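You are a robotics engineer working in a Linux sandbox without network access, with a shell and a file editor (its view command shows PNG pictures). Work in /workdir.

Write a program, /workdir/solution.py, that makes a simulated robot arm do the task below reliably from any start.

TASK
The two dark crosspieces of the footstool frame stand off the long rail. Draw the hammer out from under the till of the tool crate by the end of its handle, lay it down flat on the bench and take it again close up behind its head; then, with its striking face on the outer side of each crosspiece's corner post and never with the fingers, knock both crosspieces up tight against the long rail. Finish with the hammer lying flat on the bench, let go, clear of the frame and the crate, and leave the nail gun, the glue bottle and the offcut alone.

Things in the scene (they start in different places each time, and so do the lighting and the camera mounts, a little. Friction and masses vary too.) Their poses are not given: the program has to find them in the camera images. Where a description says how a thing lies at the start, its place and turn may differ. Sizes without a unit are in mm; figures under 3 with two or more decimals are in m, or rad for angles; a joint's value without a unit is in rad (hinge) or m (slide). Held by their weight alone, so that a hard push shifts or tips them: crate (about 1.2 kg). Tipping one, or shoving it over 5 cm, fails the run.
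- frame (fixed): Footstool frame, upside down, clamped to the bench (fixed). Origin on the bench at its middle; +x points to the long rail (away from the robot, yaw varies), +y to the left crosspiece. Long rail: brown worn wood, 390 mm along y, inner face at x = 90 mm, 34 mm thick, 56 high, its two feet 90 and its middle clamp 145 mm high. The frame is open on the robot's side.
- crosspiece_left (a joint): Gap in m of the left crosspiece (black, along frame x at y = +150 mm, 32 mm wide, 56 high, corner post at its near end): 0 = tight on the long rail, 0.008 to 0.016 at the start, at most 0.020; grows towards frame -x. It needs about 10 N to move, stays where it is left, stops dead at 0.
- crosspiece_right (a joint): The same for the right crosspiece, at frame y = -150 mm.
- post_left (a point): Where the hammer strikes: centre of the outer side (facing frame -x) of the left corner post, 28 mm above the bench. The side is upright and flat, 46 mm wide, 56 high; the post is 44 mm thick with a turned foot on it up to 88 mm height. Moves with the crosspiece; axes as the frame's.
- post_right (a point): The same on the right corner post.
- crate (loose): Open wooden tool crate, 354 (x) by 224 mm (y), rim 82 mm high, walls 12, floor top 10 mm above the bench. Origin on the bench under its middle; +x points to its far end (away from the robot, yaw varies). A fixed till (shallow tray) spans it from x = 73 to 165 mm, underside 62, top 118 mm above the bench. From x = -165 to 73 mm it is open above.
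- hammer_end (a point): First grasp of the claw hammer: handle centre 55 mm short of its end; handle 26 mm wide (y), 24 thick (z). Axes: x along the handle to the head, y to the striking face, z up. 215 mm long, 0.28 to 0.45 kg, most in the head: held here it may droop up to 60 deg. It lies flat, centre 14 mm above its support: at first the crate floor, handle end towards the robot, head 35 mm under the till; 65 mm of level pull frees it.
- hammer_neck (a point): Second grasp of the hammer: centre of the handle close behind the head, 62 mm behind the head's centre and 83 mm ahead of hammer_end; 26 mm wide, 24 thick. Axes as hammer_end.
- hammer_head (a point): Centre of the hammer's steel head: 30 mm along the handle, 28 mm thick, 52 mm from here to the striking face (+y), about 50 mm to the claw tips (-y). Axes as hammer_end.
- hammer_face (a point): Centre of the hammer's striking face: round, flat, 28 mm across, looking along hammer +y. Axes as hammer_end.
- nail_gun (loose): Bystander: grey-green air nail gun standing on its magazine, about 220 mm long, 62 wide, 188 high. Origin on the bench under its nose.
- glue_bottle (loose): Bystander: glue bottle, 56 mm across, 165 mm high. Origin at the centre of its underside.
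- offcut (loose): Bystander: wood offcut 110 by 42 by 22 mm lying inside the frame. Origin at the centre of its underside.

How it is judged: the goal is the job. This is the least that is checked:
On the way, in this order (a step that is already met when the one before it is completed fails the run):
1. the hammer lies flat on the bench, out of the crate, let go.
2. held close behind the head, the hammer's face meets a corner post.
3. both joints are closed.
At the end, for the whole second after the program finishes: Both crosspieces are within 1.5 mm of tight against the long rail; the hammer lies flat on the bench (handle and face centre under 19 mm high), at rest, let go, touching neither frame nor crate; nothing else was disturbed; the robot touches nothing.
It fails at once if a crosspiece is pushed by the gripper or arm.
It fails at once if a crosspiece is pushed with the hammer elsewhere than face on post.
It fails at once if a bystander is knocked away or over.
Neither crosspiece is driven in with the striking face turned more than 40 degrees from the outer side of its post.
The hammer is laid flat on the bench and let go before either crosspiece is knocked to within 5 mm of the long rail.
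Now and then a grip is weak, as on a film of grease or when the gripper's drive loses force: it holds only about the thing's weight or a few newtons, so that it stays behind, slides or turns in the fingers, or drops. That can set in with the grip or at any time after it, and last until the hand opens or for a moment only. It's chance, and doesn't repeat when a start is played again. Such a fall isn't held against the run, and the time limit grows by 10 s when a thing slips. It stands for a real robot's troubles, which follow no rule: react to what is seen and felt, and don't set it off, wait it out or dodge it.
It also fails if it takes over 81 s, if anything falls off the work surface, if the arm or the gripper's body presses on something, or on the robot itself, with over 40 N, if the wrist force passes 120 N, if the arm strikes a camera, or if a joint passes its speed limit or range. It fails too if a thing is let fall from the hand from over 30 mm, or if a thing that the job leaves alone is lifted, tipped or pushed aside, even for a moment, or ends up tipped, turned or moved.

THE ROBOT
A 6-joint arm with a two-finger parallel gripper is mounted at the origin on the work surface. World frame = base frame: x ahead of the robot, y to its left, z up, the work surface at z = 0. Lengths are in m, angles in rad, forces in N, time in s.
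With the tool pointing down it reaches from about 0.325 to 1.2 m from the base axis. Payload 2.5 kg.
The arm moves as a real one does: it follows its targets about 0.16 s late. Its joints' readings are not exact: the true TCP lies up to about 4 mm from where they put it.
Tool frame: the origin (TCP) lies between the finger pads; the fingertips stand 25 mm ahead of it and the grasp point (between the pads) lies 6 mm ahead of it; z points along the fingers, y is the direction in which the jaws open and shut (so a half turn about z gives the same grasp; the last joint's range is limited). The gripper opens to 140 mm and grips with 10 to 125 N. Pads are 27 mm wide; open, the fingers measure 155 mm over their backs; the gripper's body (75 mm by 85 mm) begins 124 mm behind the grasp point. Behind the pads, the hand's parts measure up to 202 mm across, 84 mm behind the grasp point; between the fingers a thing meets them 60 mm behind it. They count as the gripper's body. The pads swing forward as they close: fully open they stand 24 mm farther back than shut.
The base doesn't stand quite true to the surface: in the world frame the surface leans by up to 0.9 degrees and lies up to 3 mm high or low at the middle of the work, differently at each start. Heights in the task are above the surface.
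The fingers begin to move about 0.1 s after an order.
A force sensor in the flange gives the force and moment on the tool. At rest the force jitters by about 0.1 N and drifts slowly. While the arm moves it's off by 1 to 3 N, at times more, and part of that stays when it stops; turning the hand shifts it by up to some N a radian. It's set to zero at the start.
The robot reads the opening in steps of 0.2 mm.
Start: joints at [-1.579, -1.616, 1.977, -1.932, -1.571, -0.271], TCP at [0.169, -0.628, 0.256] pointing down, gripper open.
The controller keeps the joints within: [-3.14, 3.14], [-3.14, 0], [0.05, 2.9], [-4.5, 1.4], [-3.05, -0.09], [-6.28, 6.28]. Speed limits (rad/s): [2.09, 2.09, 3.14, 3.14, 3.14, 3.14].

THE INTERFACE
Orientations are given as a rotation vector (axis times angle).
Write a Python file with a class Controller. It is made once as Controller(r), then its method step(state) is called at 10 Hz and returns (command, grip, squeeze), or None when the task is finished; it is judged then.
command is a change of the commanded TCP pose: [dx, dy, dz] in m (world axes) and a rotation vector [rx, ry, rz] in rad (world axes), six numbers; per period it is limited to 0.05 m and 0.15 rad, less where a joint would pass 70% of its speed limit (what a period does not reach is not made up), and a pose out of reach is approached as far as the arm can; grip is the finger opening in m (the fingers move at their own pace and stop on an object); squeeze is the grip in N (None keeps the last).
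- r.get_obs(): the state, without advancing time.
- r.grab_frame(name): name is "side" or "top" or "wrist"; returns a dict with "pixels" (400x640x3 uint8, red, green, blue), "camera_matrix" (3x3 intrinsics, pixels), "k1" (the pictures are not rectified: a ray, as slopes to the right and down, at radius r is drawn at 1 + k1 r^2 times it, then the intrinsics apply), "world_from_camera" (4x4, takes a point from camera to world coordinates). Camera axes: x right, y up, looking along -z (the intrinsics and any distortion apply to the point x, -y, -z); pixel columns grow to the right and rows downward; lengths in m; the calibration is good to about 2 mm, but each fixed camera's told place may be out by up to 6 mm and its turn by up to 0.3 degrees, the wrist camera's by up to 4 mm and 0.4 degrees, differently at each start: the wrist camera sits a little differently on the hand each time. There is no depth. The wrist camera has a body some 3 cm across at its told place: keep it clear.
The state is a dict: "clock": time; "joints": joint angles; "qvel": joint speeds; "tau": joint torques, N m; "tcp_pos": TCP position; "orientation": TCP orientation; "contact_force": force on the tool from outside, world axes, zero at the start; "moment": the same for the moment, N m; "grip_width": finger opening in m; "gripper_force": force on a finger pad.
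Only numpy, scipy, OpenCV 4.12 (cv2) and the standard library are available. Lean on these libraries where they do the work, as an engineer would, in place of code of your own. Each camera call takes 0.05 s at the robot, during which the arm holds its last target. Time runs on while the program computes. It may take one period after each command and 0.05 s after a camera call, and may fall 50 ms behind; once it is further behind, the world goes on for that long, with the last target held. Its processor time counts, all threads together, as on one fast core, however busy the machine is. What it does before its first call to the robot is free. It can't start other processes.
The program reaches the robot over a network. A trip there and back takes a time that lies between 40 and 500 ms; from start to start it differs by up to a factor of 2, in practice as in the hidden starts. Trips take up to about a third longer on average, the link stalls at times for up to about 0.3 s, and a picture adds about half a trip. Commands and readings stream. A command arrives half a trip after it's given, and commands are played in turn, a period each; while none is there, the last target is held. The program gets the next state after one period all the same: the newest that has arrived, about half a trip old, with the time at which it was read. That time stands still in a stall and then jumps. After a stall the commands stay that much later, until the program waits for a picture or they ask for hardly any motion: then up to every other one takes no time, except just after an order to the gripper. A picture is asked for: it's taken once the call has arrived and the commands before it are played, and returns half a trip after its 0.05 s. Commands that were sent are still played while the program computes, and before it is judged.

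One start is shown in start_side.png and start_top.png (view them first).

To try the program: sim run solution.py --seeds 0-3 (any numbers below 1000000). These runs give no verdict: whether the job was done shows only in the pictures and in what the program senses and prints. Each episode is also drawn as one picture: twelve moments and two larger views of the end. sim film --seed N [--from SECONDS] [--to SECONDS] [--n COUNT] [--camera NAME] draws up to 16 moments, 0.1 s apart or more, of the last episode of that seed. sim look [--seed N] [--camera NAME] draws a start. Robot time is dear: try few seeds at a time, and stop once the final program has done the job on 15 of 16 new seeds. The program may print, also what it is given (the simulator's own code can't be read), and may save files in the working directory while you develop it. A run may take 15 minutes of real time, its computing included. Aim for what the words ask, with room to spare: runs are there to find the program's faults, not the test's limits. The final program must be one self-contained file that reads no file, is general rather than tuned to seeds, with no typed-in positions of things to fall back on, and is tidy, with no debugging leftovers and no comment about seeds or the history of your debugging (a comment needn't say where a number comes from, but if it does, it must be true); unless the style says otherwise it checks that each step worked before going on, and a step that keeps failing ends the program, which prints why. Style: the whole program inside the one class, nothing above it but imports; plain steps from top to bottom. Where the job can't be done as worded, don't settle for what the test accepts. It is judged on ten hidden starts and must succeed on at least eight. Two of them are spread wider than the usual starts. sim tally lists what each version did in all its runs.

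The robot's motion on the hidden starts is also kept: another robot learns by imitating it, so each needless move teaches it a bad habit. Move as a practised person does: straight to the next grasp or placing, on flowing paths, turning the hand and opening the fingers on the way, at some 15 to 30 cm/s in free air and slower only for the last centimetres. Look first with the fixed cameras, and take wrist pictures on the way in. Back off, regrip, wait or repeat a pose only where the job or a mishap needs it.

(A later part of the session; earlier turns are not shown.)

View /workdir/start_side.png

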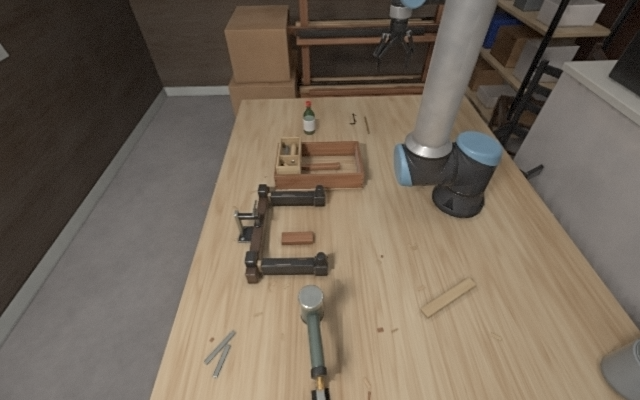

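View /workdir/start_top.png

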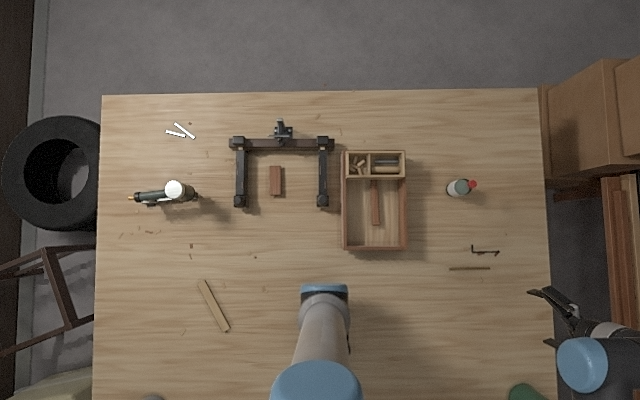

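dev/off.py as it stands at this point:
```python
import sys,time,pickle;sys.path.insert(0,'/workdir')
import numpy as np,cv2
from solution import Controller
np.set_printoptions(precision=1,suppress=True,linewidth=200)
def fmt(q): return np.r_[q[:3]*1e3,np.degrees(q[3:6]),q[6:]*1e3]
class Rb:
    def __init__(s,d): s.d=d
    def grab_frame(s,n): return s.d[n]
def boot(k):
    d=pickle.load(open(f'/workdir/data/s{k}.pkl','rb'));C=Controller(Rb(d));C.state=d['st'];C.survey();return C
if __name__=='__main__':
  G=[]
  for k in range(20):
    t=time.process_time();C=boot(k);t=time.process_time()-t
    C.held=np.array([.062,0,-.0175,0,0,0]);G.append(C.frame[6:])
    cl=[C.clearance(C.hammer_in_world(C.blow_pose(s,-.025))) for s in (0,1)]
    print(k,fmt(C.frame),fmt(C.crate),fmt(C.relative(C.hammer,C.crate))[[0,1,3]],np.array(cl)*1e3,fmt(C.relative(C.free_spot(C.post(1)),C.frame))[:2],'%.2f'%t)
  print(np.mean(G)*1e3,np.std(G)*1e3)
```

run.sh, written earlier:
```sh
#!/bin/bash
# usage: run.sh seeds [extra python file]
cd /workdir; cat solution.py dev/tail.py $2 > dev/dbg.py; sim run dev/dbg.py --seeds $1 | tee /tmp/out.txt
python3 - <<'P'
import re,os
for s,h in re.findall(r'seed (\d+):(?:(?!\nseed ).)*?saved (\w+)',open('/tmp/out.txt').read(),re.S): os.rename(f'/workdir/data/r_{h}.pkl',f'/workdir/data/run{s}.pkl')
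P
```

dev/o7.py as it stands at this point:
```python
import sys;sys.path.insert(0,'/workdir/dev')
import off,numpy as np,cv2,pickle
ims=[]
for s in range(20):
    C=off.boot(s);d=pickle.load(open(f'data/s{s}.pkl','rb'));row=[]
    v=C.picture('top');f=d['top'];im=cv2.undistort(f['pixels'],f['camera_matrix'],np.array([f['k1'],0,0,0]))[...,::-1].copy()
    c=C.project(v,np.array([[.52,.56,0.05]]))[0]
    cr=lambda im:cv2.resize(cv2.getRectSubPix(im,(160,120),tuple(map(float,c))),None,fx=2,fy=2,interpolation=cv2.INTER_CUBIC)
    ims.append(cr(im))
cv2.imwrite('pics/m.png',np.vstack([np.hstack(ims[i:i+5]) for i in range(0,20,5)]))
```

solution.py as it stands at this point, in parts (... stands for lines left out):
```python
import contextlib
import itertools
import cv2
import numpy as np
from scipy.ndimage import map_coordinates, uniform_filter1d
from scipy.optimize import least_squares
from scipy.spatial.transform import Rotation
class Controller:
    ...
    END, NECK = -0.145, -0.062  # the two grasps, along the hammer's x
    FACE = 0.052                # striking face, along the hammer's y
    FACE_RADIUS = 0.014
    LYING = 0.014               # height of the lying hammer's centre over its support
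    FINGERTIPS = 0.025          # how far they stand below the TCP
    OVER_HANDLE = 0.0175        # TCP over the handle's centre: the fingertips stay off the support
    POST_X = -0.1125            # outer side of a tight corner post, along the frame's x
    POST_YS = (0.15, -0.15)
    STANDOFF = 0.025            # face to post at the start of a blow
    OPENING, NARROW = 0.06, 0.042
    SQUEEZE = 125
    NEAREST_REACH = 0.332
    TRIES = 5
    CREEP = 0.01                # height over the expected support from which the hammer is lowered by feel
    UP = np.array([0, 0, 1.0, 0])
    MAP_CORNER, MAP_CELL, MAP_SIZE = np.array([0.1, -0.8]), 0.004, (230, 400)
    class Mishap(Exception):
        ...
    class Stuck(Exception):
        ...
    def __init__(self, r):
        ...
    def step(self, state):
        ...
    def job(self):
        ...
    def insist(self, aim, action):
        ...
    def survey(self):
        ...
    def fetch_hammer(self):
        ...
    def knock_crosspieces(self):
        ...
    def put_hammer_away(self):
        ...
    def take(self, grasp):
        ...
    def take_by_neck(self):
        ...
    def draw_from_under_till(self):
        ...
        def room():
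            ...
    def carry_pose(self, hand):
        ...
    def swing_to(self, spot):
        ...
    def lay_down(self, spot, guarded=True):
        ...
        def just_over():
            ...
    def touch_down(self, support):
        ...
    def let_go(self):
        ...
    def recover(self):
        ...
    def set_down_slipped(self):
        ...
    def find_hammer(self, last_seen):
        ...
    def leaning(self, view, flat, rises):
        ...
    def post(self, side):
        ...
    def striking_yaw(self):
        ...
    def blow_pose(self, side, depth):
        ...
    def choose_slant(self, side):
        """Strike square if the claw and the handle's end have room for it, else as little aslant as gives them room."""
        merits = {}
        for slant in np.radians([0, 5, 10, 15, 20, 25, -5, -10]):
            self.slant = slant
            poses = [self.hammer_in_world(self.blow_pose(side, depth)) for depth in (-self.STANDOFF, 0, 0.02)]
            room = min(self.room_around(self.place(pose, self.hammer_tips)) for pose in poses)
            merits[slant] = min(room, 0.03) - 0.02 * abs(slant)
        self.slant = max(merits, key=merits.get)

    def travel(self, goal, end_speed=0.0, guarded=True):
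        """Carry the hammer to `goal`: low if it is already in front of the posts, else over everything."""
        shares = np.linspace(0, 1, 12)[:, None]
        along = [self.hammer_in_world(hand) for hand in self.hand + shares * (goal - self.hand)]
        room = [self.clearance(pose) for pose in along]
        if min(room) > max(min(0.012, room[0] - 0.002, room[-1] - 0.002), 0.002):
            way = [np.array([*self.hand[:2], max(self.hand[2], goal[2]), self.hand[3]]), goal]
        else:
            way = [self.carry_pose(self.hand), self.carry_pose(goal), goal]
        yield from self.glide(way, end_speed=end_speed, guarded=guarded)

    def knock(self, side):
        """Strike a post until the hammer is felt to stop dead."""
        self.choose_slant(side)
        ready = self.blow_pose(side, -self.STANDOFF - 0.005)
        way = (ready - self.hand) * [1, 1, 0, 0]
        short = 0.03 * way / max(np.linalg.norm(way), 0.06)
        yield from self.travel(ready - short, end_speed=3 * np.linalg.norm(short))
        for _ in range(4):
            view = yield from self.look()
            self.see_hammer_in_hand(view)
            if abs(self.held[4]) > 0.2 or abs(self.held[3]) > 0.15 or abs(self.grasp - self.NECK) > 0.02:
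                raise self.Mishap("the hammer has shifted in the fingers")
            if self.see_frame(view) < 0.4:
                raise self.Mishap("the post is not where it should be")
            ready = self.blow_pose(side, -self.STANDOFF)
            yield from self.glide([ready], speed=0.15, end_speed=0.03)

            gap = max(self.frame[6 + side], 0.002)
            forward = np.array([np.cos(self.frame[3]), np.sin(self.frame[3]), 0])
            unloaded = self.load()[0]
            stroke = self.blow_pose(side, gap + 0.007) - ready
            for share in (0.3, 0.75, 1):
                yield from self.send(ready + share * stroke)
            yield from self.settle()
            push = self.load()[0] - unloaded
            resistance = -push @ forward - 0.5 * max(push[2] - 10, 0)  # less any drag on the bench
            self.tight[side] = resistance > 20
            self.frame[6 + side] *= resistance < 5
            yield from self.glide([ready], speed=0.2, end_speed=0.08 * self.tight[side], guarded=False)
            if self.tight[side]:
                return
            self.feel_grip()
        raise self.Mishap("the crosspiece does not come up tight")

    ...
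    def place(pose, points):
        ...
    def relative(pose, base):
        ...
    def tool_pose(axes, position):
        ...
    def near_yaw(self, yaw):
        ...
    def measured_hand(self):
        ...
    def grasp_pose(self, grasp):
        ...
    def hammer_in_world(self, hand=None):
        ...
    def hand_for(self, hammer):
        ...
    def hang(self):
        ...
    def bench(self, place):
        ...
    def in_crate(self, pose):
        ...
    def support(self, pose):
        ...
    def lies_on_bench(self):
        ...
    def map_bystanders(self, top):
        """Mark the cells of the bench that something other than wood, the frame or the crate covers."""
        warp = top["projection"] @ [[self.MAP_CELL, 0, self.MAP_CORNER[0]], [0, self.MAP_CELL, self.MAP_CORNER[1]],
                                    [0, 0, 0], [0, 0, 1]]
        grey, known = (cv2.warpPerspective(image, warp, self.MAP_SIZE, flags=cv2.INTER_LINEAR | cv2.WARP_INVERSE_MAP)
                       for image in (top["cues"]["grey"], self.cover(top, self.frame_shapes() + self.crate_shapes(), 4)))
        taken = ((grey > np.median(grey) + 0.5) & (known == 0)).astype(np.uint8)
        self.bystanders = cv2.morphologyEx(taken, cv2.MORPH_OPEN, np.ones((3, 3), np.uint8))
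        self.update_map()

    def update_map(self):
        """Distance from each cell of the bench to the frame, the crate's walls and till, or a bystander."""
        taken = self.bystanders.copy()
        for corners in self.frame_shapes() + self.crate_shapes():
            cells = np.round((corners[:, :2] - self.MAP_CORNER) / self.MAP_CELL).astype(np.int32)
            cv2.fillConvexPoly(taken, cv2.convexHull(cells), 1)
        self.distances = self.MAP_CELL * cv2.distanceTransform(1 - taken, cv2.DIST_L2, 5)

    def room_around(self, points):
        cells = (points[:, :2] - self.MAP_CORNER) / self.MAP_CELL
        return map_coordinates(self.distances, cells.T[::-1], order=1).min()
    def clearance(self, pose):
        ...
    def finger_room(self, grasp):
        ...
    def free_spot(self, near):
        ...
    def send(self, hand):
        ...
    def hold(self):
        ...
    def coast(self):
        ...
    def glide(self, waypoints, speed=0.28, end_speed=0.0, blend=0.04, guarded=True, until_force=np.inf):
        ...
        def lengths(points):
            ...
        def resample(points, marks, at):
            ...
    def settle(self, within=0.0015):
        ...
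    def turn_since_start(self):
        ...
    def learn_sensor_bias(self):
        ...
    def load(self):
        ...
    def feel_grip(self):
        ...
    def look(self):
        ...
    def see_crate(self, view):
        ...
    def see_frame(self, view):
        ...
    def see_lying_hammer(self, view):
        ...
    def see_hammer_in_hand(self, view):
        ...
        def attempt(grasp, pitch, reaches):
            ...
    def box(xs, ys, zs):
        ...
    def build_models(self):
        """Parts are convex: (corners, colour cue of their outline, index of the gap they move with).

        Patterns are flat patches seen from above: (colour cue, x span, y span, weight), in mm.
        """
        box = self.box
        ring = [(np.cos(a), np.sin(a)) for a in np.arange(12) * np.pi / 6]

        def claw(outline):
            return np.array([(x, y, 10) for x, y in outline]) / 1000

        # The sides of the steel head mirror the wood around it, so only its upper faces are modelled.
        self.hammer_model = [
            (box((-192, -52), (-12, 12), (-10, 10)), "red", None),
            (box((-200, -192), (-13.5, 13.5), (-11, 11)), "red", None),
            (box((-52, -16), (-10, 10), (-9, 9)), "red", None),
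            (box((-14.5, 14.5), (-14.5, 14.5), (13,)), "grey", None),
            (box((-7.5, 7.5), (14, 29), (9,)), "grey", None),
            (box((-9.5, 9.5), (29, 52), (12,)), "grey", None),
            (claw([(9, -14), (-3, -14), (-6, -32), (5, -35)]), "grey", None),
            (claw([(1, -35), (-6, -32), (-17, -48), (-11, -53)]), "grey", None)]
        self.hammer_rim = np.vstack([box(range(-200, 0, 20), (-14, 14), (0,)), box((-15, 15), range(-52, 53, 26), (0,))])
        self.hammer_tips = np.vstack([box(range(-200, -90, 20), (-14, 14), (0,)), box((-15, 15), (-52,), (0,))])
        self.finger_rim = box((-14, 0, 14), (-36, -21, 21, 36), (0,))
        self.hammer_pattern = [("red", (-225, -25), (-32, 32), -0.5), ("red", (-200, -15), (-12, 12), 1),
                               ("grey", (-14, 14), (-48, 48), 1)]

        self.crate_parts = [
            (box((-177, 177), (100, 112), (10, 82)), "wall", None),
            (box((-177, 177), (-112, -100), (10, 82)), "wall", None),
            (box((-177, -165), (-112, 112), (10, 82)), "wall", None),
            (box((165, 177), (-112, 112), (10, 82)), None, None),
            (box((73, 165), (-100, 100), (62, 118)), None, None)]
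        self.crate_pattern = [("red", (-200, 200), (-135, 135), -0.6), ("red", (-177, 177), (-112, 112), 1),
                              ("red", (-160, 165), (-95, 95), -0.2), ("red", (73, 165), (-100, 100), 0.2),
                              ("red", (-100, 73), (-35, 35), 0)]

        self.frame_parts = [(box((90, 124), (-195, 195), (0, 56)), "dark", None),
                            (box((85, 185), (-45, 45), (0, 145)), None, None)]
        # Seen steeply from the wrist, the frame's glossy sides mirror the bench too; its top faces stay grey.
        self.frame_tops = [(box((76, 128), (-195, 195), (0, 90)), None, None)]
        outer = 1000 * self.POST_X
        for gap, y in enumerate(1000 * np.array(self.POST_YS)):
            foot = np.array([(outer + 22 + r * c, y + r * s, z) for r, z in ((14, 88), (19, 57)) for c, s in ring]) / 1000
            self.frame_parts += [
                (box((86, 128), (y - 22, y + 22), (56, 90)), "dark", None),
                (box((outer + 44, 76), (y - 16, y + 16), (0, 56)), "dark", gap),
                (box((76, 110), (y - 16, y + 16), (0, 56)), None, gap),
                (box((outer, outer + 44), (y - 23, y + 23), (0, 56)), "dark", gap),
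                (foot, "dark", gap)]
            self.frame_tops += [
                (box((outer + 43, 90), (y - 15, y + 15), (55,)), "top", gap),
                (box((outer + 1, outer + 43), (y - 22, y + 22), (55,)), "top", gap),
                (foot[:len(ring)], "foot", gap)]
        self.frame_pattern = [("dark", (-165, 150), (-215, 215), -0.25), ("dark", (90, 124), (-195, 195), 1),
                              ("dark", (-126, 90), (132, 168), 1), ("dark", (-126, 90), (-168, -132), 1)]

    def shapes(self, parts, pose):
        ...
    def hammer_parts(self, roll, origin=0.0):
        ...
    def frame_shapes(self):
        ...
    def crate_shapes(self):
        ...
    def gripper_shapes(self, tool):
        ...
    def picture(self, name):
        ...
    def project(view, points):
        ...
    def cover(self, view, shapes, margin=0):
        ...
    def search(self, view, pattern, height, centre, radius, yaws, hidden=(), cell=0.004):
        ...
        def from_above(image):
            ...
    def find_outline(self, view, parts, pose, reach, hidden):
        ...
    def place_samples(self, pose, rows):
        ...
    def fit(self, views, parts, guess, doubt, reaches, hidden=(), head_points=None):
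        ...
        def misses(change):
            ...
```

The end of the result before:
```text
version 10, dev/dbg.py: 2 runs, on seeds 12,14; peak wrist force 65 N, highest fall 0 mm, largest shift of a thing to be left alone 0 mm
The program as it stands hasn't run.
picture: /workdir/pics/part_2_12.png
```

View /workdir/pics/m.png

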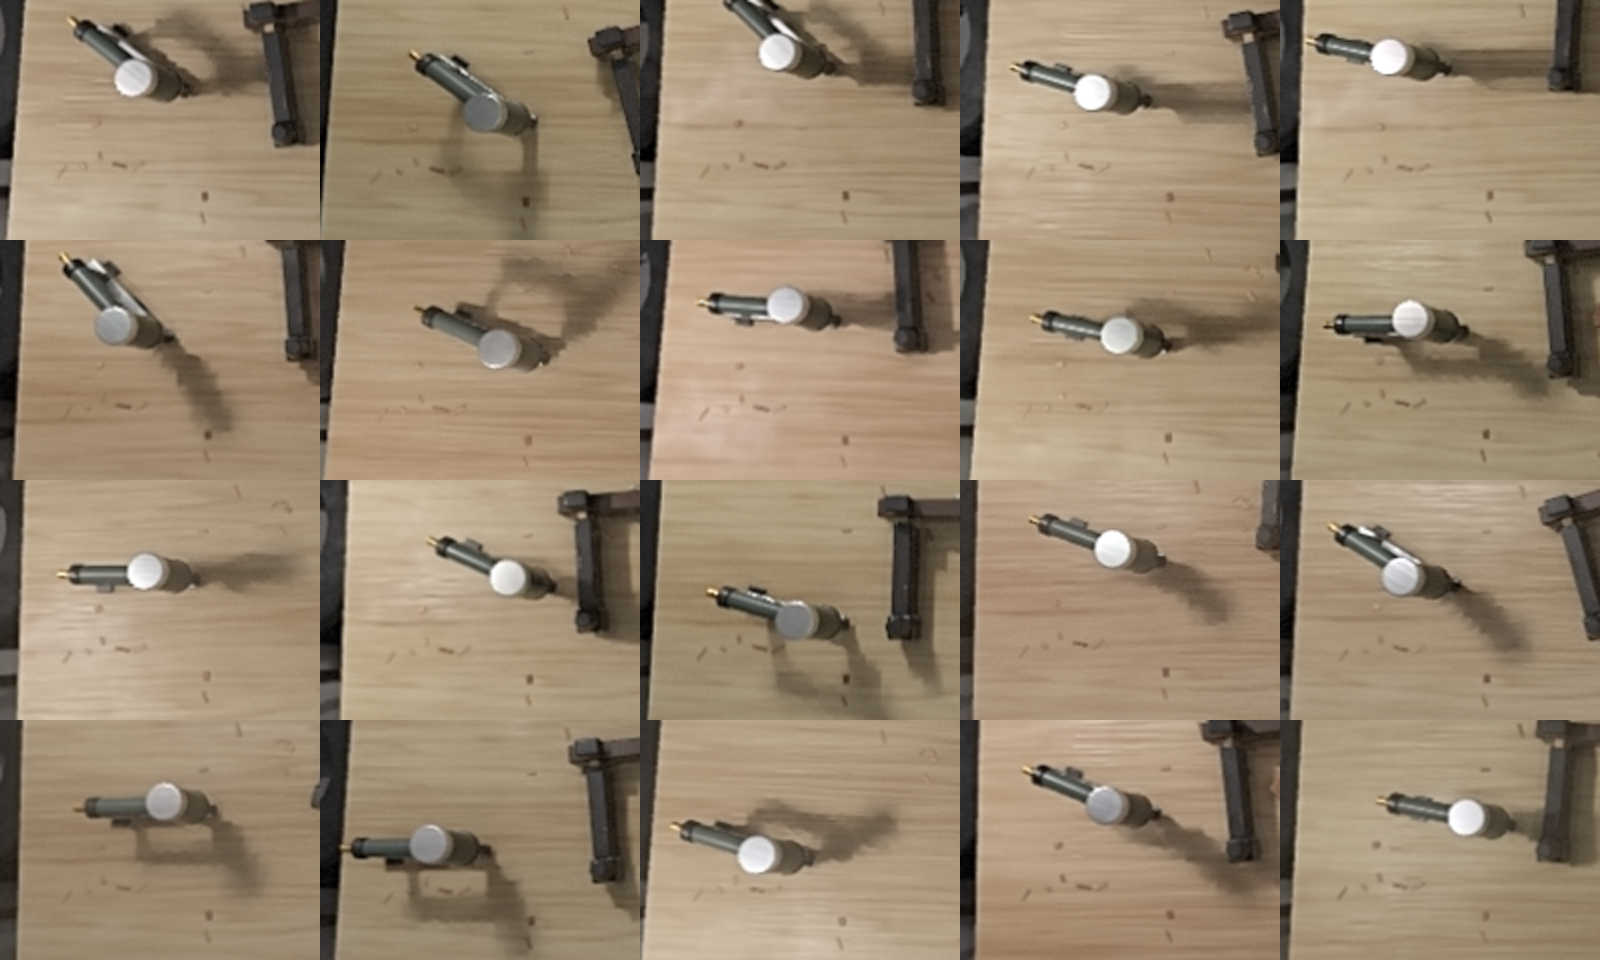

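```bash
cd /workdir && python3 - <<'P'
s=open('solution.py').read()
s=s.replace('''        self.bystanders = cv2.morphologyEx(taken, cv2.MORPH_OPEN, np.ones((3, 3), np.uint8))
        self.update_map()
''','''        self.bystanders = cv2.morphologyEx(taken, cv2.MORPH_OPEN, np.ones((3, 3), np.uint8))

        # The tall nail gun shows only by its cap and grip, which parallax puts well away from where it stands.
        x, y, yaw, score = self.search(top, self.gun_pattern, 0.188, self.post(0), 0.3,
                                       np.radians(np.arange(0, 360, 10)), known_shapes, cell=0.005)
        if score > 0.3:
            self.mark(self.bystanders, self.place(np.array([x, y, 0, yaw, 0, 0]), self.gun_footprint))
        self.update_map()

    def mark(self, cells, corners):
        """Mark the cells under a convex shape."""
        outline = np.round((corners[:, :2] - self.MAP_CORNER) / self.MAP_CELL).astype(np.int32)
        cv2.fillConvexPoly(cells, cv2.convexHull(outline), 1)
''')
s=s.replace('''            cells = np.round((corners[:, :2] - self.MAP_CORNER) / self.MAP_CELL).astype(np.int32)
            cv2.fillConvexPoly(taken, cv2.convexHull(cells), 1)
''','''            self.mark(taken, corners)
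''')
s=s.replace('''        grey, known = (cv2.warpPerspective(image, warp, self.MAP_SIZE, flags=cv2.INTER_LINEAR | cv2.WARP_INVERSE_MAP)
                       for image in (top["cues"]["grey"], self.cover(top, self.frame_shapes() + self.crate_shapes(), 4)))
''','''        known_shapes = self.frame_shapes() + self.crate_shapes()
        grey, known = (cv2.warpPerspective(image, warp, self.MAP_SIZE, flags=cv2.INTER_LINEAR | cv2.WARP_INVERSE_MAP)
                       for image in (top["cues"]["grey"], self.cover(top, known_shapes, 4)))
''')
s=s.replace('''        self.hammer_tips = np.vstack([box(range(-200, -90, 20), (-14, 14), (0,)), box((-15, 15), (-52,), (0,))])
''','''        # What sticks out in a blow: the handle's end, the claw, and the knuckles and body of the hand at the neck.
        self.blow_rim = np.vstack([box(range(-200, -90, 20), (-14, 14), (0,)), box((-15, 15), (-52,), (0,)),
                                   box((-80,), (-70, -50, 50, 70), (0,)), box((-100,), (-40, 40), (0,))])
''')
s=s.replace('self.hammer_tips','self.blow_rim')
s=s.replace('"""Strike square if the claw and the handle\'s end have room for it, else as little aslant as gives them room."""','"""Strike square if the hammer and the hand have room for it, else as little aslant as gives them room."""')
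s=s.replace('''        self.frame_parts = [(box((90, 124)''','''        self.gun_footprint = np.array([(31 * c, 31 * s, 0) for c, s in ring] + [(-190, -22, 0), (-190, 22, 0)]) / 1000
        self.gun_pattern = [("grey", (-180, 60), (-55, 55), -0.4), ("grey", (-150, -25), (-15, 15), 0.5),
                            ("grey", (-25, 25), (-25, 25), 1)]

        self.frame_parts = [(box((90, 124)''')
open('solution.py','w').write(s)
P
cat > dev/o7.py <<'P'
import sys;sys.path.insert(0,'/workdir/dev')
import off,numpy as np,cv2,pickle,time
ims=[]
for s in range(20):
    C=off.boot(s);d=pickle.load(open(f'data/s{s}.pkl','rb'));C.held=np.array([.062,0,-.0175,0,0,0])
    v=C.picture('top');f=d['top'];im=cv2.undistort(f['pixels'],f['camera_matrix'],np.array([f['k1'],0,0,0]))[...,::-1].copy()
    t=time.process_time()
    x,y,yaw,sc=C.search(v, C.gun_pattern, 0.188, C.post(0), 0.3,np.radians(np.arange(0, 360, 10)), C.frame_shapes()+C.crate_shapes(), cell=0.005)
    t=time.process_time()-t;o=[]
    for side in (1,0):
        C.choose_slant(side);h=C.hammer_in_world(C.blow_pose(side,.02))
        o+=[np.degrees(C.slant),1e3*C.room_around(C.place(h,C.blow_rim))]
    g=np.array([x,y,0,yaw,0,0])
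    print(s,'%.2f'%sc,(off.fmt(C.relative(g,C.frame))[[0,1,3]]-(-112.5,150,0)).round(),np.round(o),'%.0fms'%(1e3*t))
    c=C.project(v,np.array([[.52,.5,0.05]]))[0]
    im=cv2.resize(cv2.getRectSubPix(im,(161,121),tuple(map(float,c))),None,fx=2,fy=2,interpolation=cv2.INTER_CUBIC)
    for P,col in((C.place(g,C.gun_footprint),(0,255,0)),(C.place(g,C.gun_footprint[:12]+(0,0,.188)),(0,0,255)),(C.place(h,C.blow_rim)*(1,1,0),(255,0,0))):
        for p in C.project(v,P): cv2.circle(im,tuple(((p-c+(80.5,60.5))*2).astype(int)),1,col,-1)
    ims.append(im)
cv2.imwrite('pics/m.png',np.vstack([np.hstack(ims[i:i+5]) for i in range(0,20,5)]))
P
python3 dev/o7.py
```

View /workdir/pics/m.png

```text
0 0.71 [ 131.  181. -141.] [ 0. 57.  0. 56.] 26ms
1 0.77 [ 143.  183. -147.] [ 0. 57.  0. 56.] 26ms
2 0.64 [  78.  190. -144.] [ 0. 56.  0. 56.] 25ms
3 0.61 [-284. -194.   78.] [ 0. 55.  0. 57.] 31ms
4 0.48 [ 27. 237.  23.] [ 0. 56.  0.  0.] 31ms
5 0.61 [  62.  249. -155.] [ 0. 55.  0. 58.] 26ms
6 0.69 [  22.  275. -110.] [ 0. 58.  0. 58.] 27ms
7 0.71 [ 59. 148. -97.] [ 0. 57.  0. 44.] 26ms
8 0.73 [  74.  262. -102.] [ 0. 57.  0. 57.] 26ms
9 0.63 [ 99. 181. -88.] [ 0. 56.  0. 57.] 26ms
10 0.54 [-274. -215.  101.] [ 0. 55.  0. 57.] 26ms
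11 0.55 [-257. -282.   86.] [ 0. 57.  0. 57.] 27ms
12 0.78 [  15.  115. -110.] [ 0. 57. 25. 15.] 27ms
13 0.65 [ -32.  214. -107.] [ 0. 54. 15. 28.] 32ms
14 0.68 [ 160.  239. -148.] [ 0. 46.  0. 55.] 26ms
15 0.67 [-62. 215. -76.] [ 0. 55. 25. 43.] 27ms
16 0.57 [-252. -269.   83.] [ 0. 56.  0. 55.] 27ms
17 0.58 [-324. -128.   85.] [ 0. 55.  0. 57.] 28ms
18 0.65 [  96.  158. -127.] [ 0. 56.  0. 55.] 26ms
19 0.56 [-225. -314.   94.] [ 0. 55.  0. 55.] 26ms
```

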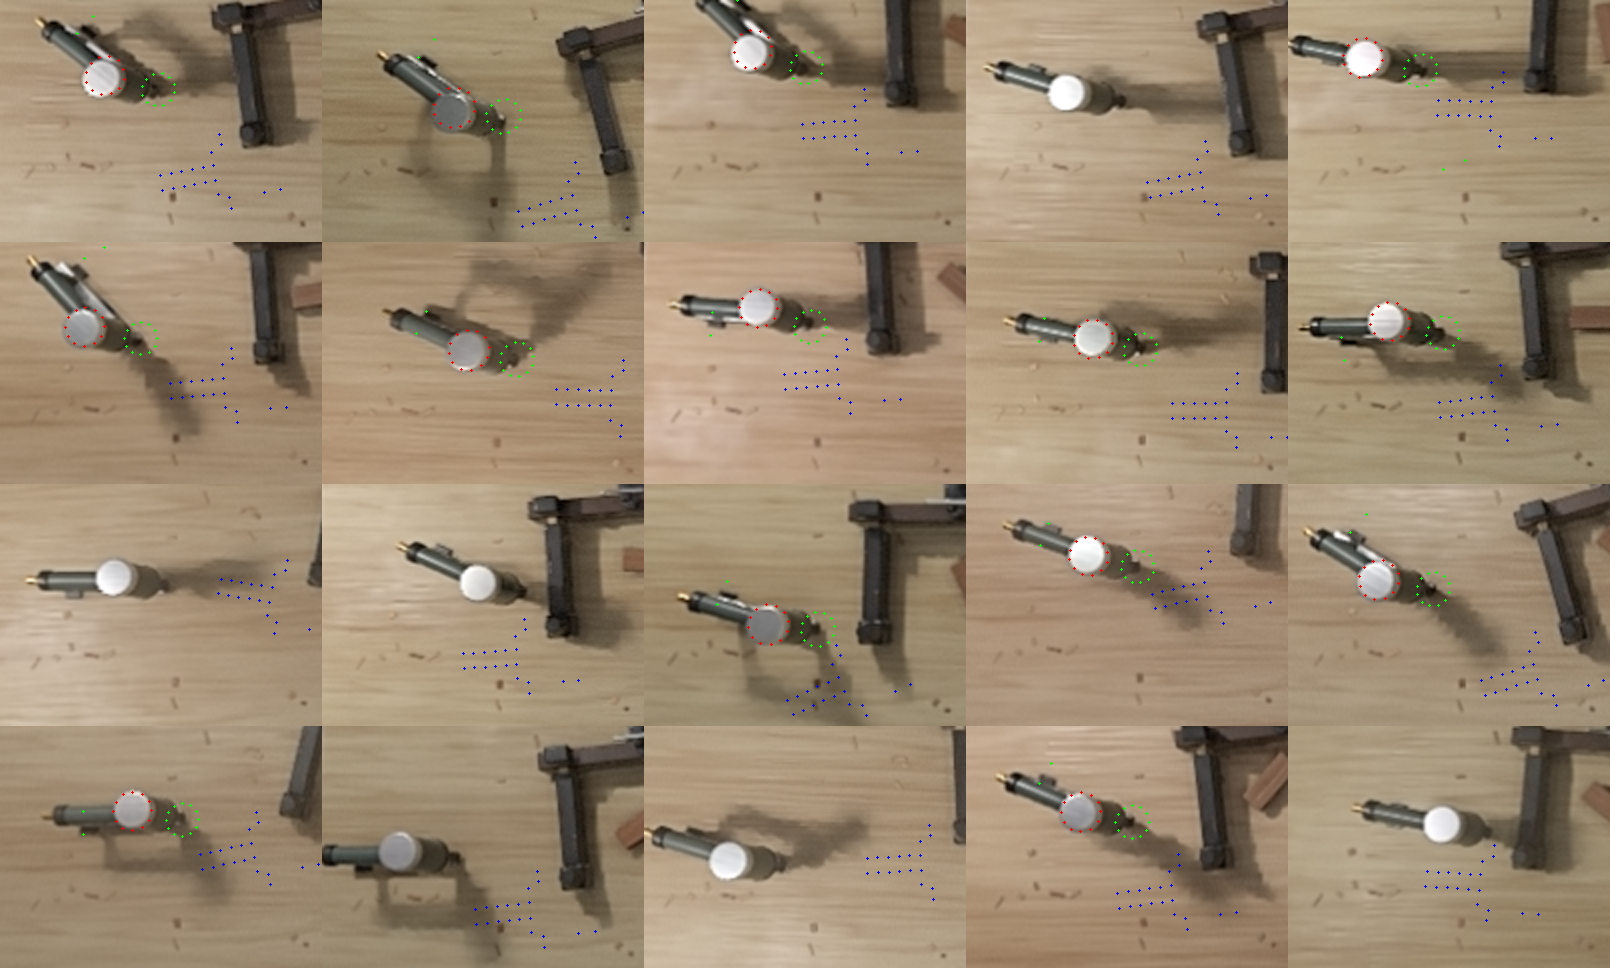

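```bash
cd /workdir && cat > dev/o8.py <<'P'
import sys;sys.path.insert(0,'/workdir/dev')
import off,numpy as np,cv2,pickle,time
ims=[]
for s in (0,1,3,4,6,10,11,16,17,19):
    C=off.boot(s);v=C.picture('top')
    c=C.project(v,np.array([[.52,.56,0.05]]))[0];row=[]
    for cue in ('grey','dark'):
        im=v['cues'][cue];m=np.median(im[150:300,120:500])
        row.append(cv2.resize(cv2.getRectSubPix(np.clip((im-m)*200,0,255).astype(np.uint8),(160,120),tuple(map(float,c))),None,fx=2,fy=2))
    ims.append(np.vstack(row))
cv2.imwrite('pics/m.png',np.vstack([np.hstack(ims[i:i+5]) for i in range(0,10,5)]))
P
python3 dev/o8.py
```

View /workdir/pics/m.png

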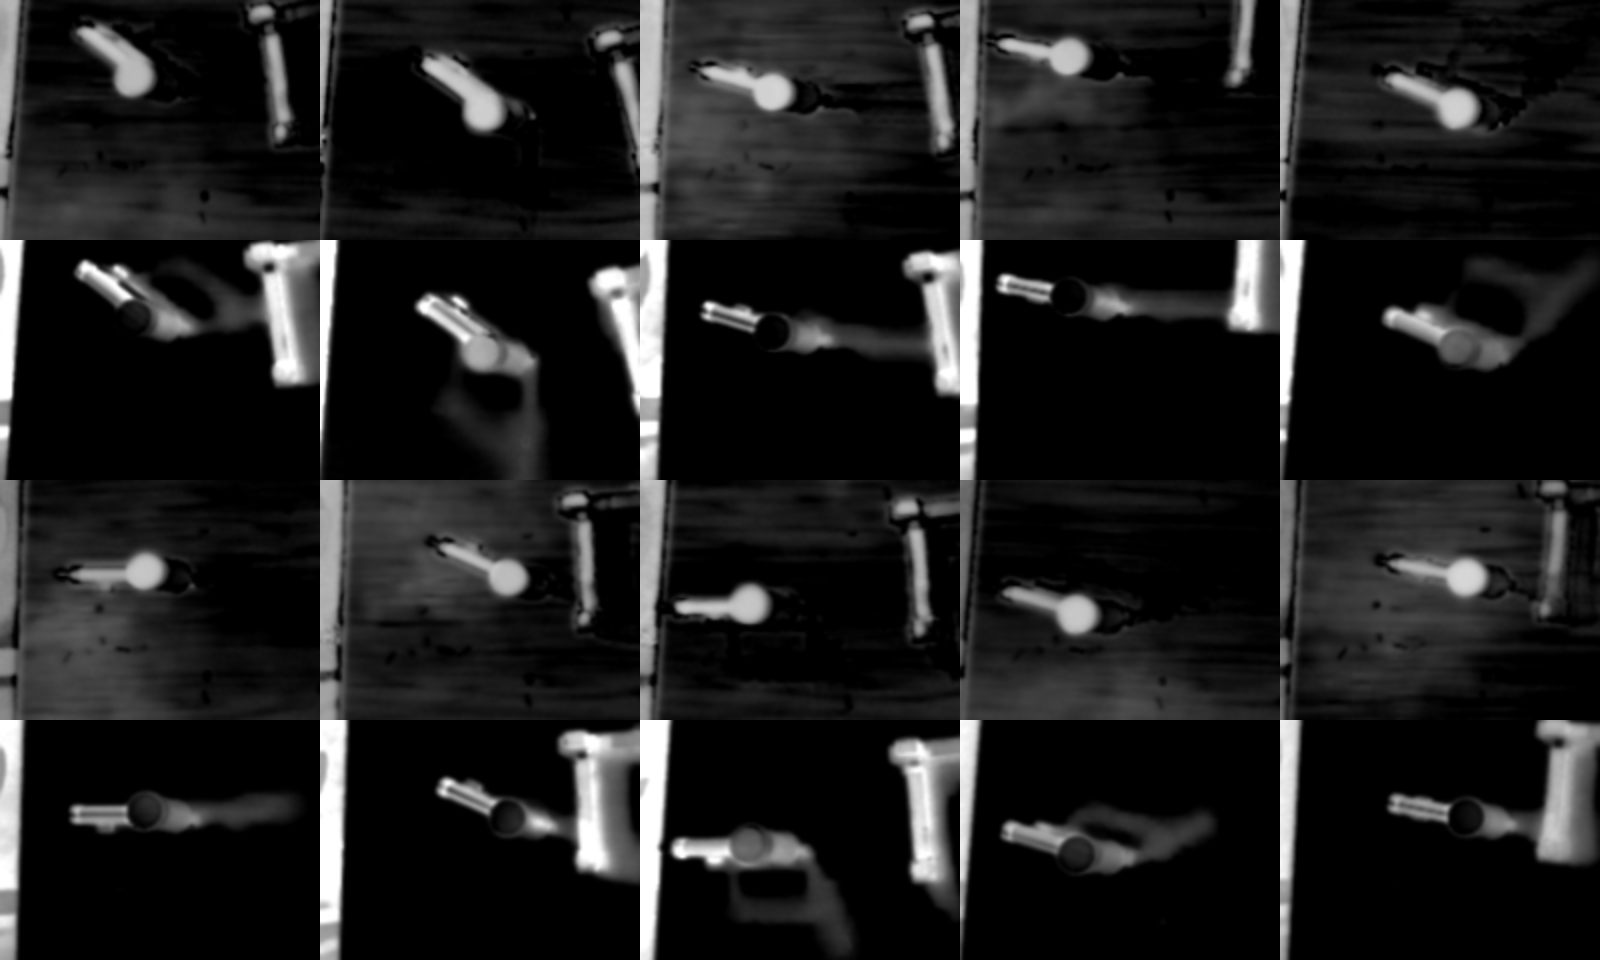

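```bash
cd /workdir && python3 - <<'P'
s=open('solution.py').read()
s=s.replace('''[("grey", (-180, 60), (-55, 55), -0.4), ("grey", (-150, -25), (-15, 15), 0.5),
                            ("grey", (-25, 25), (-25, 25), 1)]''','''[("grey", (-125, 50), (-48, 48), -0.4), ("grey", (-120, -25), (-10, 10), 1),
                            ("grey", (-25, 25), (-25, 25), 1)]''')
s=s.replace('''        x, y, yaw, score = self.search(top, self.gun_pattern, 0.188, self.post(0), 0.3,
''','''        handle_reach = self.place(self.frame, [self.POST_X, self.POST_YS[0] - self.END + 0.055, 0])
        x, y, yaw, score = self.search(top, self.gun_pattern, 0.188, handle_reach, 0.22,
''')
open('solution.py','w').write(s)
P
sed -i 's/C.post(0), 0.3,/C.place(C.frame,[C.POST_X,.35,0]),0.22,/' dev/o7.py; python3 dev/o7.py
```

View /workdir/pics/m.png

```text
0 0.61 [ 134.  184. -141.] [ 0. 57.  0. 56.] 30ms
1 0.71 [ 141.  183. -147.] [ 0. 57.  0. 56.] 26ms
2 0.58 [  74.  190. -144.] [ 0. 56.  0. 56.] 23ms
3 0.58 [ 123.  226. -122.] [ 0. 55.  0. 57.] 23ms
4 0.57 [ 28. 232. -97.] [ 0. 56.  0. 35.] 23ms
5 0.55 [  60.  250. -155.] [ 0. 55.  0. 58.] 24ms
6 0.64 [  20.  275. -110.] [ 0. 58.  0. 58.] 27ms
7 0.66 [ 59. 147. -97.] [ 0. 57.  0. 44.] 24ms
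8 0.65 [  77.  263. -102.] [ 0. 57.  0. 57.] 33ms
9 0.58 [ 94. 187. -98.] [ 0. 56.  0. 57.] 24ms
10 0.51 [-61. 300. -79.] [ 0. 55.  0. 57.] 23ms
11 0.50 [  77.   84. -124.] [ 0. 57. 10. 33.] 24ms
12 0.73 [  15.  115. -110.] [ 0. 57. 25. 15.] 22ms
13 0.60 [ -31.  213. -107.] [ 0. 54. 15. 28.] 23ms
14 0.62 [ 161.  243. -148.] [ 0. 46.  0. 55.] 24ms
15 0.58 [-61. 216. -76.] [ 0. 55. 25. 46.] 24ms
16 0.68 [ 64. 228. -97.] [ 0. 56.  0. 55.] 25ms
17 0.63 [ -37.  354. -115.] [ 0. 55.  0. 57.] 24ms
18 0.64 [  96.  163. -127.] [ 0. 56.  0. 55.] 24ms
19 0.52 [ 47.  93. -96.] [ 0. 55. 25. 36.] 24ms
```

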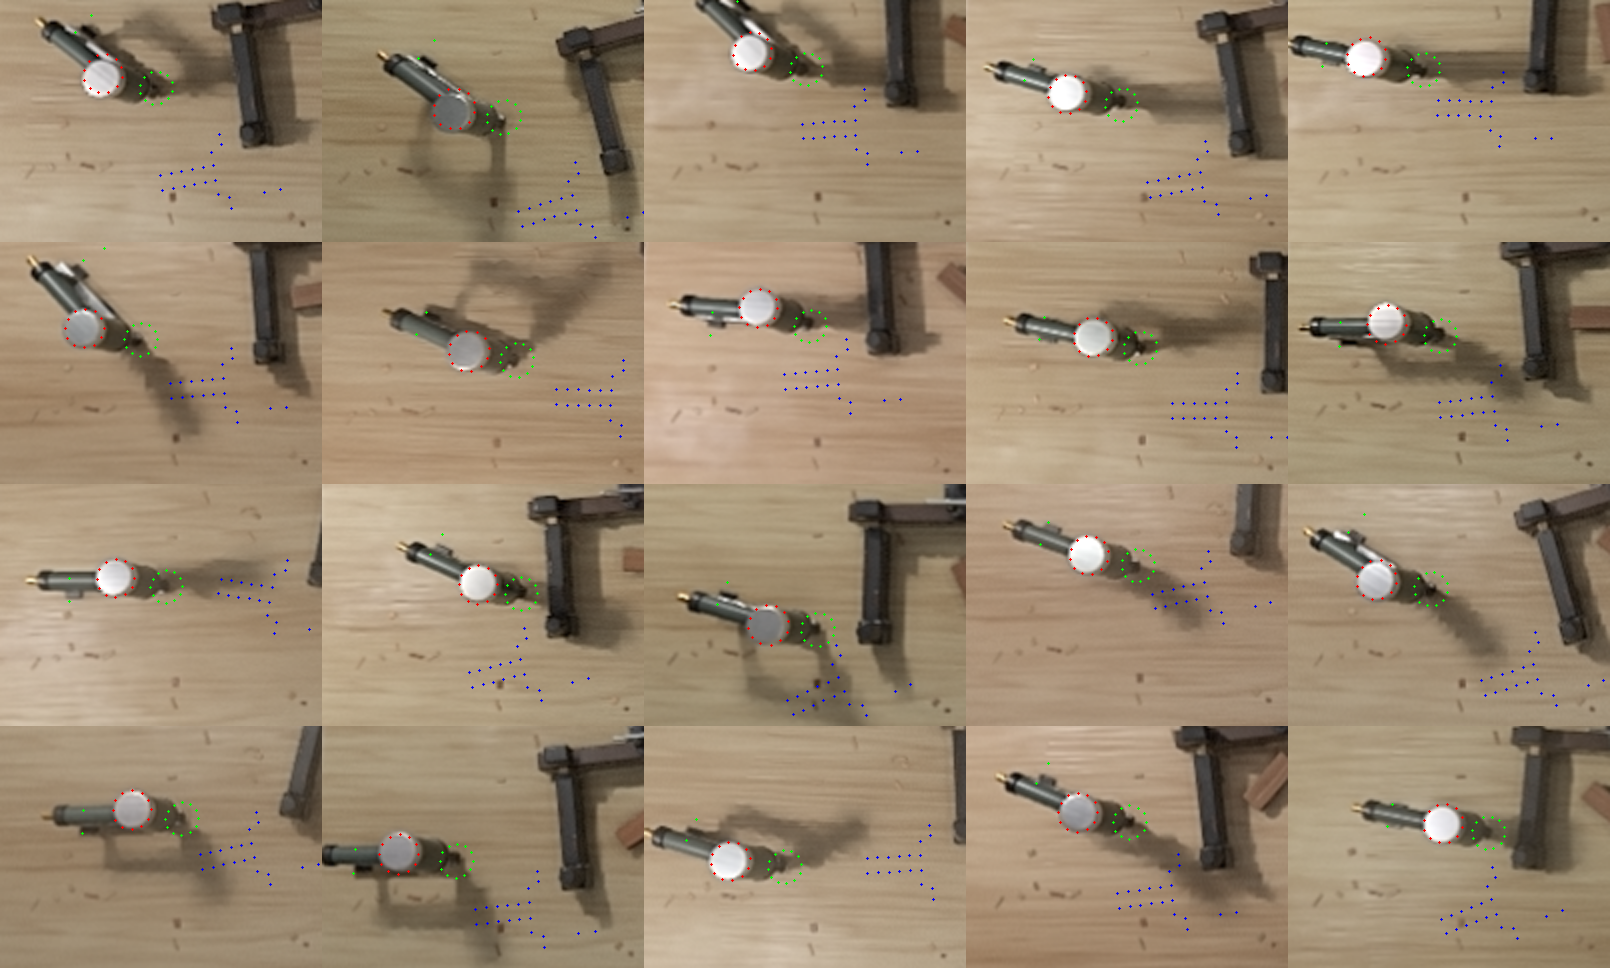

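```bash
cd /workdir && python3 - <<'P'
s=open('solution.py').read()
old=s[s.index('        merits = {}'):s.index('    def travel(self')]
new='''        rooms = {}
        for slant in np.radians([0, 5, 10, 15, 20, 25, 30, -5, -10]):
            self.slant = slant
            poses = [self.hammer_in_world(self.blow_pose(side, depth)) for depth in (-self.STANDOFF, 0, 0.018)]
            rooms[slant] = min(self.room_around(self.place(pose, self.blow_rim)) for pose in poses)
        self.slant = max(rooms, key=lambda slant: min(rooms[slant], 0.025) - 0.02 * abs(slant))
        if rooms[self.slant] < 0.001:
            raise self.Stuck("there is no room to strike the post without touching something else")

'''
s=s.replace(old,new).replace('resistance > 20','resistance > 22')
s=s.replace('''        handle_reach = self.place(self.frame, [self.POST_X, self.POST_YS[0] - self.END + 0.055, 0])
''','''        handle_end = self.place(self.frame, [self.POST_X, self.POST_YS[0] + 0.2, 0])  # at the left post
''').replace('handle_reach','handle_end')
open('solution.py','w').write(s)
P
python3 dev/o7.py | awk '{print $0}' | sed -n '12,14p;16p;20p'; dev/run.sh 12,15,19 2>&1 | cut -c1-200 | grep -v -e ' crate q' -e ' frame q'; sim tally | tail -2
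```

```text
11 0.50 [  77.   84. -124.] [ 0. 57.  5. 25.] 23ms
12 0.73 [  15.  115. -110.] [ 0. 57. 30. 22.] 23ms
13 0.60 [ -31.  213. -107.] [ 0. 54. 15. 28.] 23ms
15 0.58 [-61. 216. -76.] [ 0. 55. 20. 28.] 28ms
19 0.52 [ 47.  93. -96.] [ 0. 55. 20. 28.] 23ms
seed 12: ran (24.71 s)
  peaks (forces smoothed over 0.04 s; joint_speed as a share of its limit): {'wrist_N': 65.72, 'joint_speed': 0.39}
  printed:
    saved 637053
    3.0 hammer q=1.00 n=75 [ 605.1 -399.9   30.2  -12.    -0.    -0. ] d [ 8.8 -2.7 -0.   0.4 -0.  -0. ] 28ms
    5.5 hammer* q=0.84 n=161 [ 400.5 -354.7   33.9  -11.7   -0.7    0. ] d [-1.4  0.8 -0.1  0.4 -0.7  0. ] 23ms
    6.5 hammer* q=0.84 n=146 [ 398.  -354.1  107.1  -12.    -2.5    0.2] d [-0.7  0.6 -0.1 -0.3 -2.5  0.2] 30ms
    9.4 hammer* q=0.83 n=163 [369.1 204.7 127.1 -89.5  -0.5   0.3] d [ 0.3 -0.3  0.  -0.1 -0.5  0.1] 24ms
    9.4 tops q=0.78 n=115 [575.3 223.9   2.8   0.1  -0.   -0.   10.   14.3] d [-1.7 -7.1 -0.2 -0.1 -0.   0.   0.   0. ] 48ms
    touch after 15.6 mm creep, actual 12.3; held [142.8   1.1 -17.5] [-0.  -0.   0.3] bench felt 0.9 model 3.3
    12.4 hammer q=0.94 n=198 [368.5  79.9  19.5 -89.9   0.    0.3] d [-2.4  3.9  2.2 -0.   0.  -0. ] 52ms
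    14.2 hammer* q=0.95 n=122 [369.  140.2  26.5 -90.3   2.4   0.3] d [ 1.5 -0.1  0.3 -0.4  2.4  0. ] 27ms
    14.2 tops q=0.82 n=125 [572.4 224.3   4.8   0.1  -0.   -0.   10.   14.3] d [-2.9  0.4 -0.4 -0.1 -0.   0.   0.   0. ] 56ms
    15.1 settled load [-17.4   0.   -0.7] gaps [10.  14.3]
    16.0 hammer* q=0.95 n=122 [377.5 136.1  33.  -90.2   2.8   0.3] d [ 0.6 -0.   0.2 -0.3  2.8  0.1] 31ms
    16.0 tops q=0.79 n=118 [573.8 224.2   4.8   0.   -0.   -0.   10.   -0. ] d [ 1.4 -0.1 -0.5 -0.  -0.   0.   0.  -0. ] 52ms
    17.0 settled load [-31.6   0.5   2.5] gaps [10. -0.]
    18.9 hammer* q=0.96 n=122 [347.2 351.7  32.1 -62.4   2.2   0.4] d [ 0.2 -0.3 -0.2  0.1  2.2  0.1] 19ms
    18.9 tops q=0.81 n=109 [575.9 223.3   3.9   0.   -0.   -0.   10.    0. ] d [ 2.1 -0.9 -0.9  0.  -0.  -0.  -0.   0. ] 40ms
    19.9 settled load [-33.4   3.3   1.9] gaps [10.  0.]
    touch after 13.0 mm creep, actual 9.6; held [ 62.2   1.5 -17.5] [-0.6  0.   0.4] bench felt 5.0 model 4.6
    22.8 hammer q=0.98 n=142 [378.2 347.4  19.1 -59.3   0.    0.4] d [1.9 0.2 0.5 0.7 0.  0. ] 24ms
    Done: both crosspieces are tight and the hammer lies on the bench.
seed 15: ran (21.62 s, 0.08 s of it while the program computed)
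  peaks (forces smoothed over 0.04 s; joint_speed as a share of its limit): {'wrist_N': 47.39, 'joint_speed': 0.47}
  printed:
    saved 34e250
    3.4 hammer q=0.95 n=73 [ 629.1 -260.2   21.2   -5.5    0.    -0. ] d [ 3.4  0.6  0.   0.2  0.  -0. ] 25ms
    5.9 hammer* q=0.79 n=159 [ 421.6 -231.3   25.    -6.4   -0.6    0. ] d [-1.2  5.3  0.  -0.9 -0.6  0. ] 23ms
    7.2 hammer* q=0.79 n=141 [ 418.6 -230.9  110.4   -6.5   -2.4    0.1] d [-1.  -0.1  0.1 -0.1 -2.4  0.1] 38ms
    9.5 hammer* q=0.81 n=160 [ 449.2  111.6  118.5 -103.     0.1    0.2] d [ 0.2 -1.  -0.1  0.   0.1  0.1] 29ms
    9.5 tops q=0.87 n=114 [655.4  84.8  -2.  -14.2   0.   -0.   13.9  12.5] d [ 1.9 -1.5 -0.1 -0.1 -0.   0.   0.  -0. ] 60ms
    touch after 9.1 mm creep, actual 6.2; held [143.1   2.9 -17.5] [-1.   0.   0.2] bench felt 1.7 model -2.1
    11.9 hammer q=0.90 n=202 [ 415.2  -10.7   13.4 -104.5    0.     0.2] d [ 0.3  1.9  1.4 -0.3  0.   0. ] 36ms
    13.6 hammer* q=0.94 n=120 [ 435.5   50.4   20.3 -104.2    2.2    0.2] d [ 4.4  0.7  0.2  0.1  2.2 -0. ] 30ms
    13.6 tops q=0.84 n=122 [656.   83.5  -1.2 -14.3  -0.    0.   13.9  12.5] d [ 0.6 -1.2 -0.  -0.1 -0.   0.   0.  -0. ] 44ms
    14.4 settled load [-27.6   7.8   2.7] gaps [13.9 12.5]
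    16.3 hammer* q=0.93 n=121 [472.2 272.1  28.2 -85.9   2.9   0.2] d [ 0.6 -0.2  0.4  0.1  2.9  0. ] 18ms
    16.3 tops q=0.71 n=106 [660.6  87.1   0.2 -14.3   0.    0.   13.9   0. ] d [ 4.6  3.5  0.5 -0.   0.   0.  -0.   0. ] 40ms
    17.3 settled load [-42.4  15.8   3.6] gaps [13.9  0. ]
    touch after 6.5 mm creep, actual 3.4; held [ 60.3   4.8 -17.5] [0.2 0.  0.2] bench felt 6.5 model -0.1
    19.8 hammer q=0.98 n=144 [496.3 266.2  17.  -84.6   0.    0.2] d [-2.3  0.4  3.  -0.3  0.  -0. ] 48ms
    Done: both crosspieces are tight and the hammer lies on the bench.
seed 19: ran (24.52 s, 0.09 s of it while the program computed)
  peaks (forces smoothed over 0.04 s; joint_speed as a share of its limit): {'wrist_N': 72.7, 'joint_speed': 0.49}
  printed:
    saved 0c3f40
    3.8 hammer q=0.91 n=75 [ 656.3 -159.9   23.4   12.4   -0.    -0. ] d [12.3 -0.3 -0.  -0.5 -0.  -0. ] 28ms
    5.5 s, trying to fetch the hammer: the handle has slid in the fingers
    5.9 settled load [-0.4  0.  -0.3] gaps [13.8 12.7]
    6.7 hammer q=0.94 n=115 [ 651.1 -157.9   23.4   12.4   -0.     0. ] d [ 2.7 -1.1 -0.   0.  -0.   0. ] 38ms
    8.4 hammer* q=0.77 n=161 [ 454.1 -198.6   27.1   12.4    0.7   -0.1] d [-1.8  2.2 -0.  -0.   0.7 -0.1] 28ms
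    9.4 hammer* q=0.85 n=150 [ 451.3 -199.8  101.1   12.1   -1.4   -0. ] d [-1.3 -0.3  0.1 -0.3 -1.4  0. ] 27ms
    12.0 hammer* q=0.87 n=161 [391.7 190.5 120.9 -93.    0.1  -0. ] d [ 0.5 -0.2  0.2 -0.6  0.1  0. ] 31ms
    12.0 tops q=0.73 n=112 [594.9 198.1  -0.6  -3.7  -0.    0.   13.8  12.7] d [-4.6 -4.  -0.2 -0.2 -0.   0.   0.   0. ] 48ms
    touch after 11.7 mm creep, actual 8.0; held [142.5   0.8 -17.5] [-0.9 -0.  -0. ] bench felt 1.5 model -0.4
    14.7 hammer q=0.91 n=200 [379.8  64.3  15.5 -93.8   0.   -0. ] d [-1.6  2.5  1.9 -0.1  0.  -0. ] 36ms
    16.4 hammer* q=0.96 n=120 [385.6 127.4  21.9 -94.    2.7   0. ] d [ 2.4  1.8 -0.2 -0.2  2.7  0. ] 36ms
    16.4 tops q=0.86 n=123 [594.  198.    0.6  -3.8  -0.    0.   13.8  12.7] d [-0.9 -0.1 -0.3 -0.1 -0.   0.   0.   0. ] 52ms
    17.2 settled load [-28.2   3.4   1.5] gaps [13.8 12.7]
    19.2 hammer* q=0.91 n=118 [383.9 354.9  29.1 -80.3   3.7   0. ] d [ 1.  -0.3 -0.5 -0.2  3.7  0. ] 22ms
    19.2 tops q=0.74 n=112 [596.1 200.2   1.6  -3.9  -0.    0.   13.8   0. ] d [ 2.1  2.2 -0.  -0.   0.  -0.  -0.   0. ] 48ms
    20.2 settled load [-29.1   6.9   0.3] gaps [13.8  0. ]
    touch after 6.5 mm creep, actual 3.2; held [ 60.4   2.8 -17.5] [-0.4  0.   0. ] bench felt 8.5 model 1.8
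    22.7 hammer q=0.98 n=143 [401.6 349.8  18.1 -79.    0.    0. ] d [-3.  -0.5  2.3 -0.1  0.  -0. ] 32ms
    Done: both crosspieces are tight and the hammer lies on the bench.
seed 12 drawn, picture: /workdir/pics/film_45_12.png
seed 15 drawn, picture: /workdir/pics/film_45_15.png
seed 19 drawn, picture: /workdir/pics/film_45_19.png
3 run
version 11, dev/dbg.py: 3 runs, on seeds 12,15,19; peak wrist force 73 N, highest fall 0 mm, largest shift of a thing to be left alone 0 mm
The program as it stands hasn't run.
```

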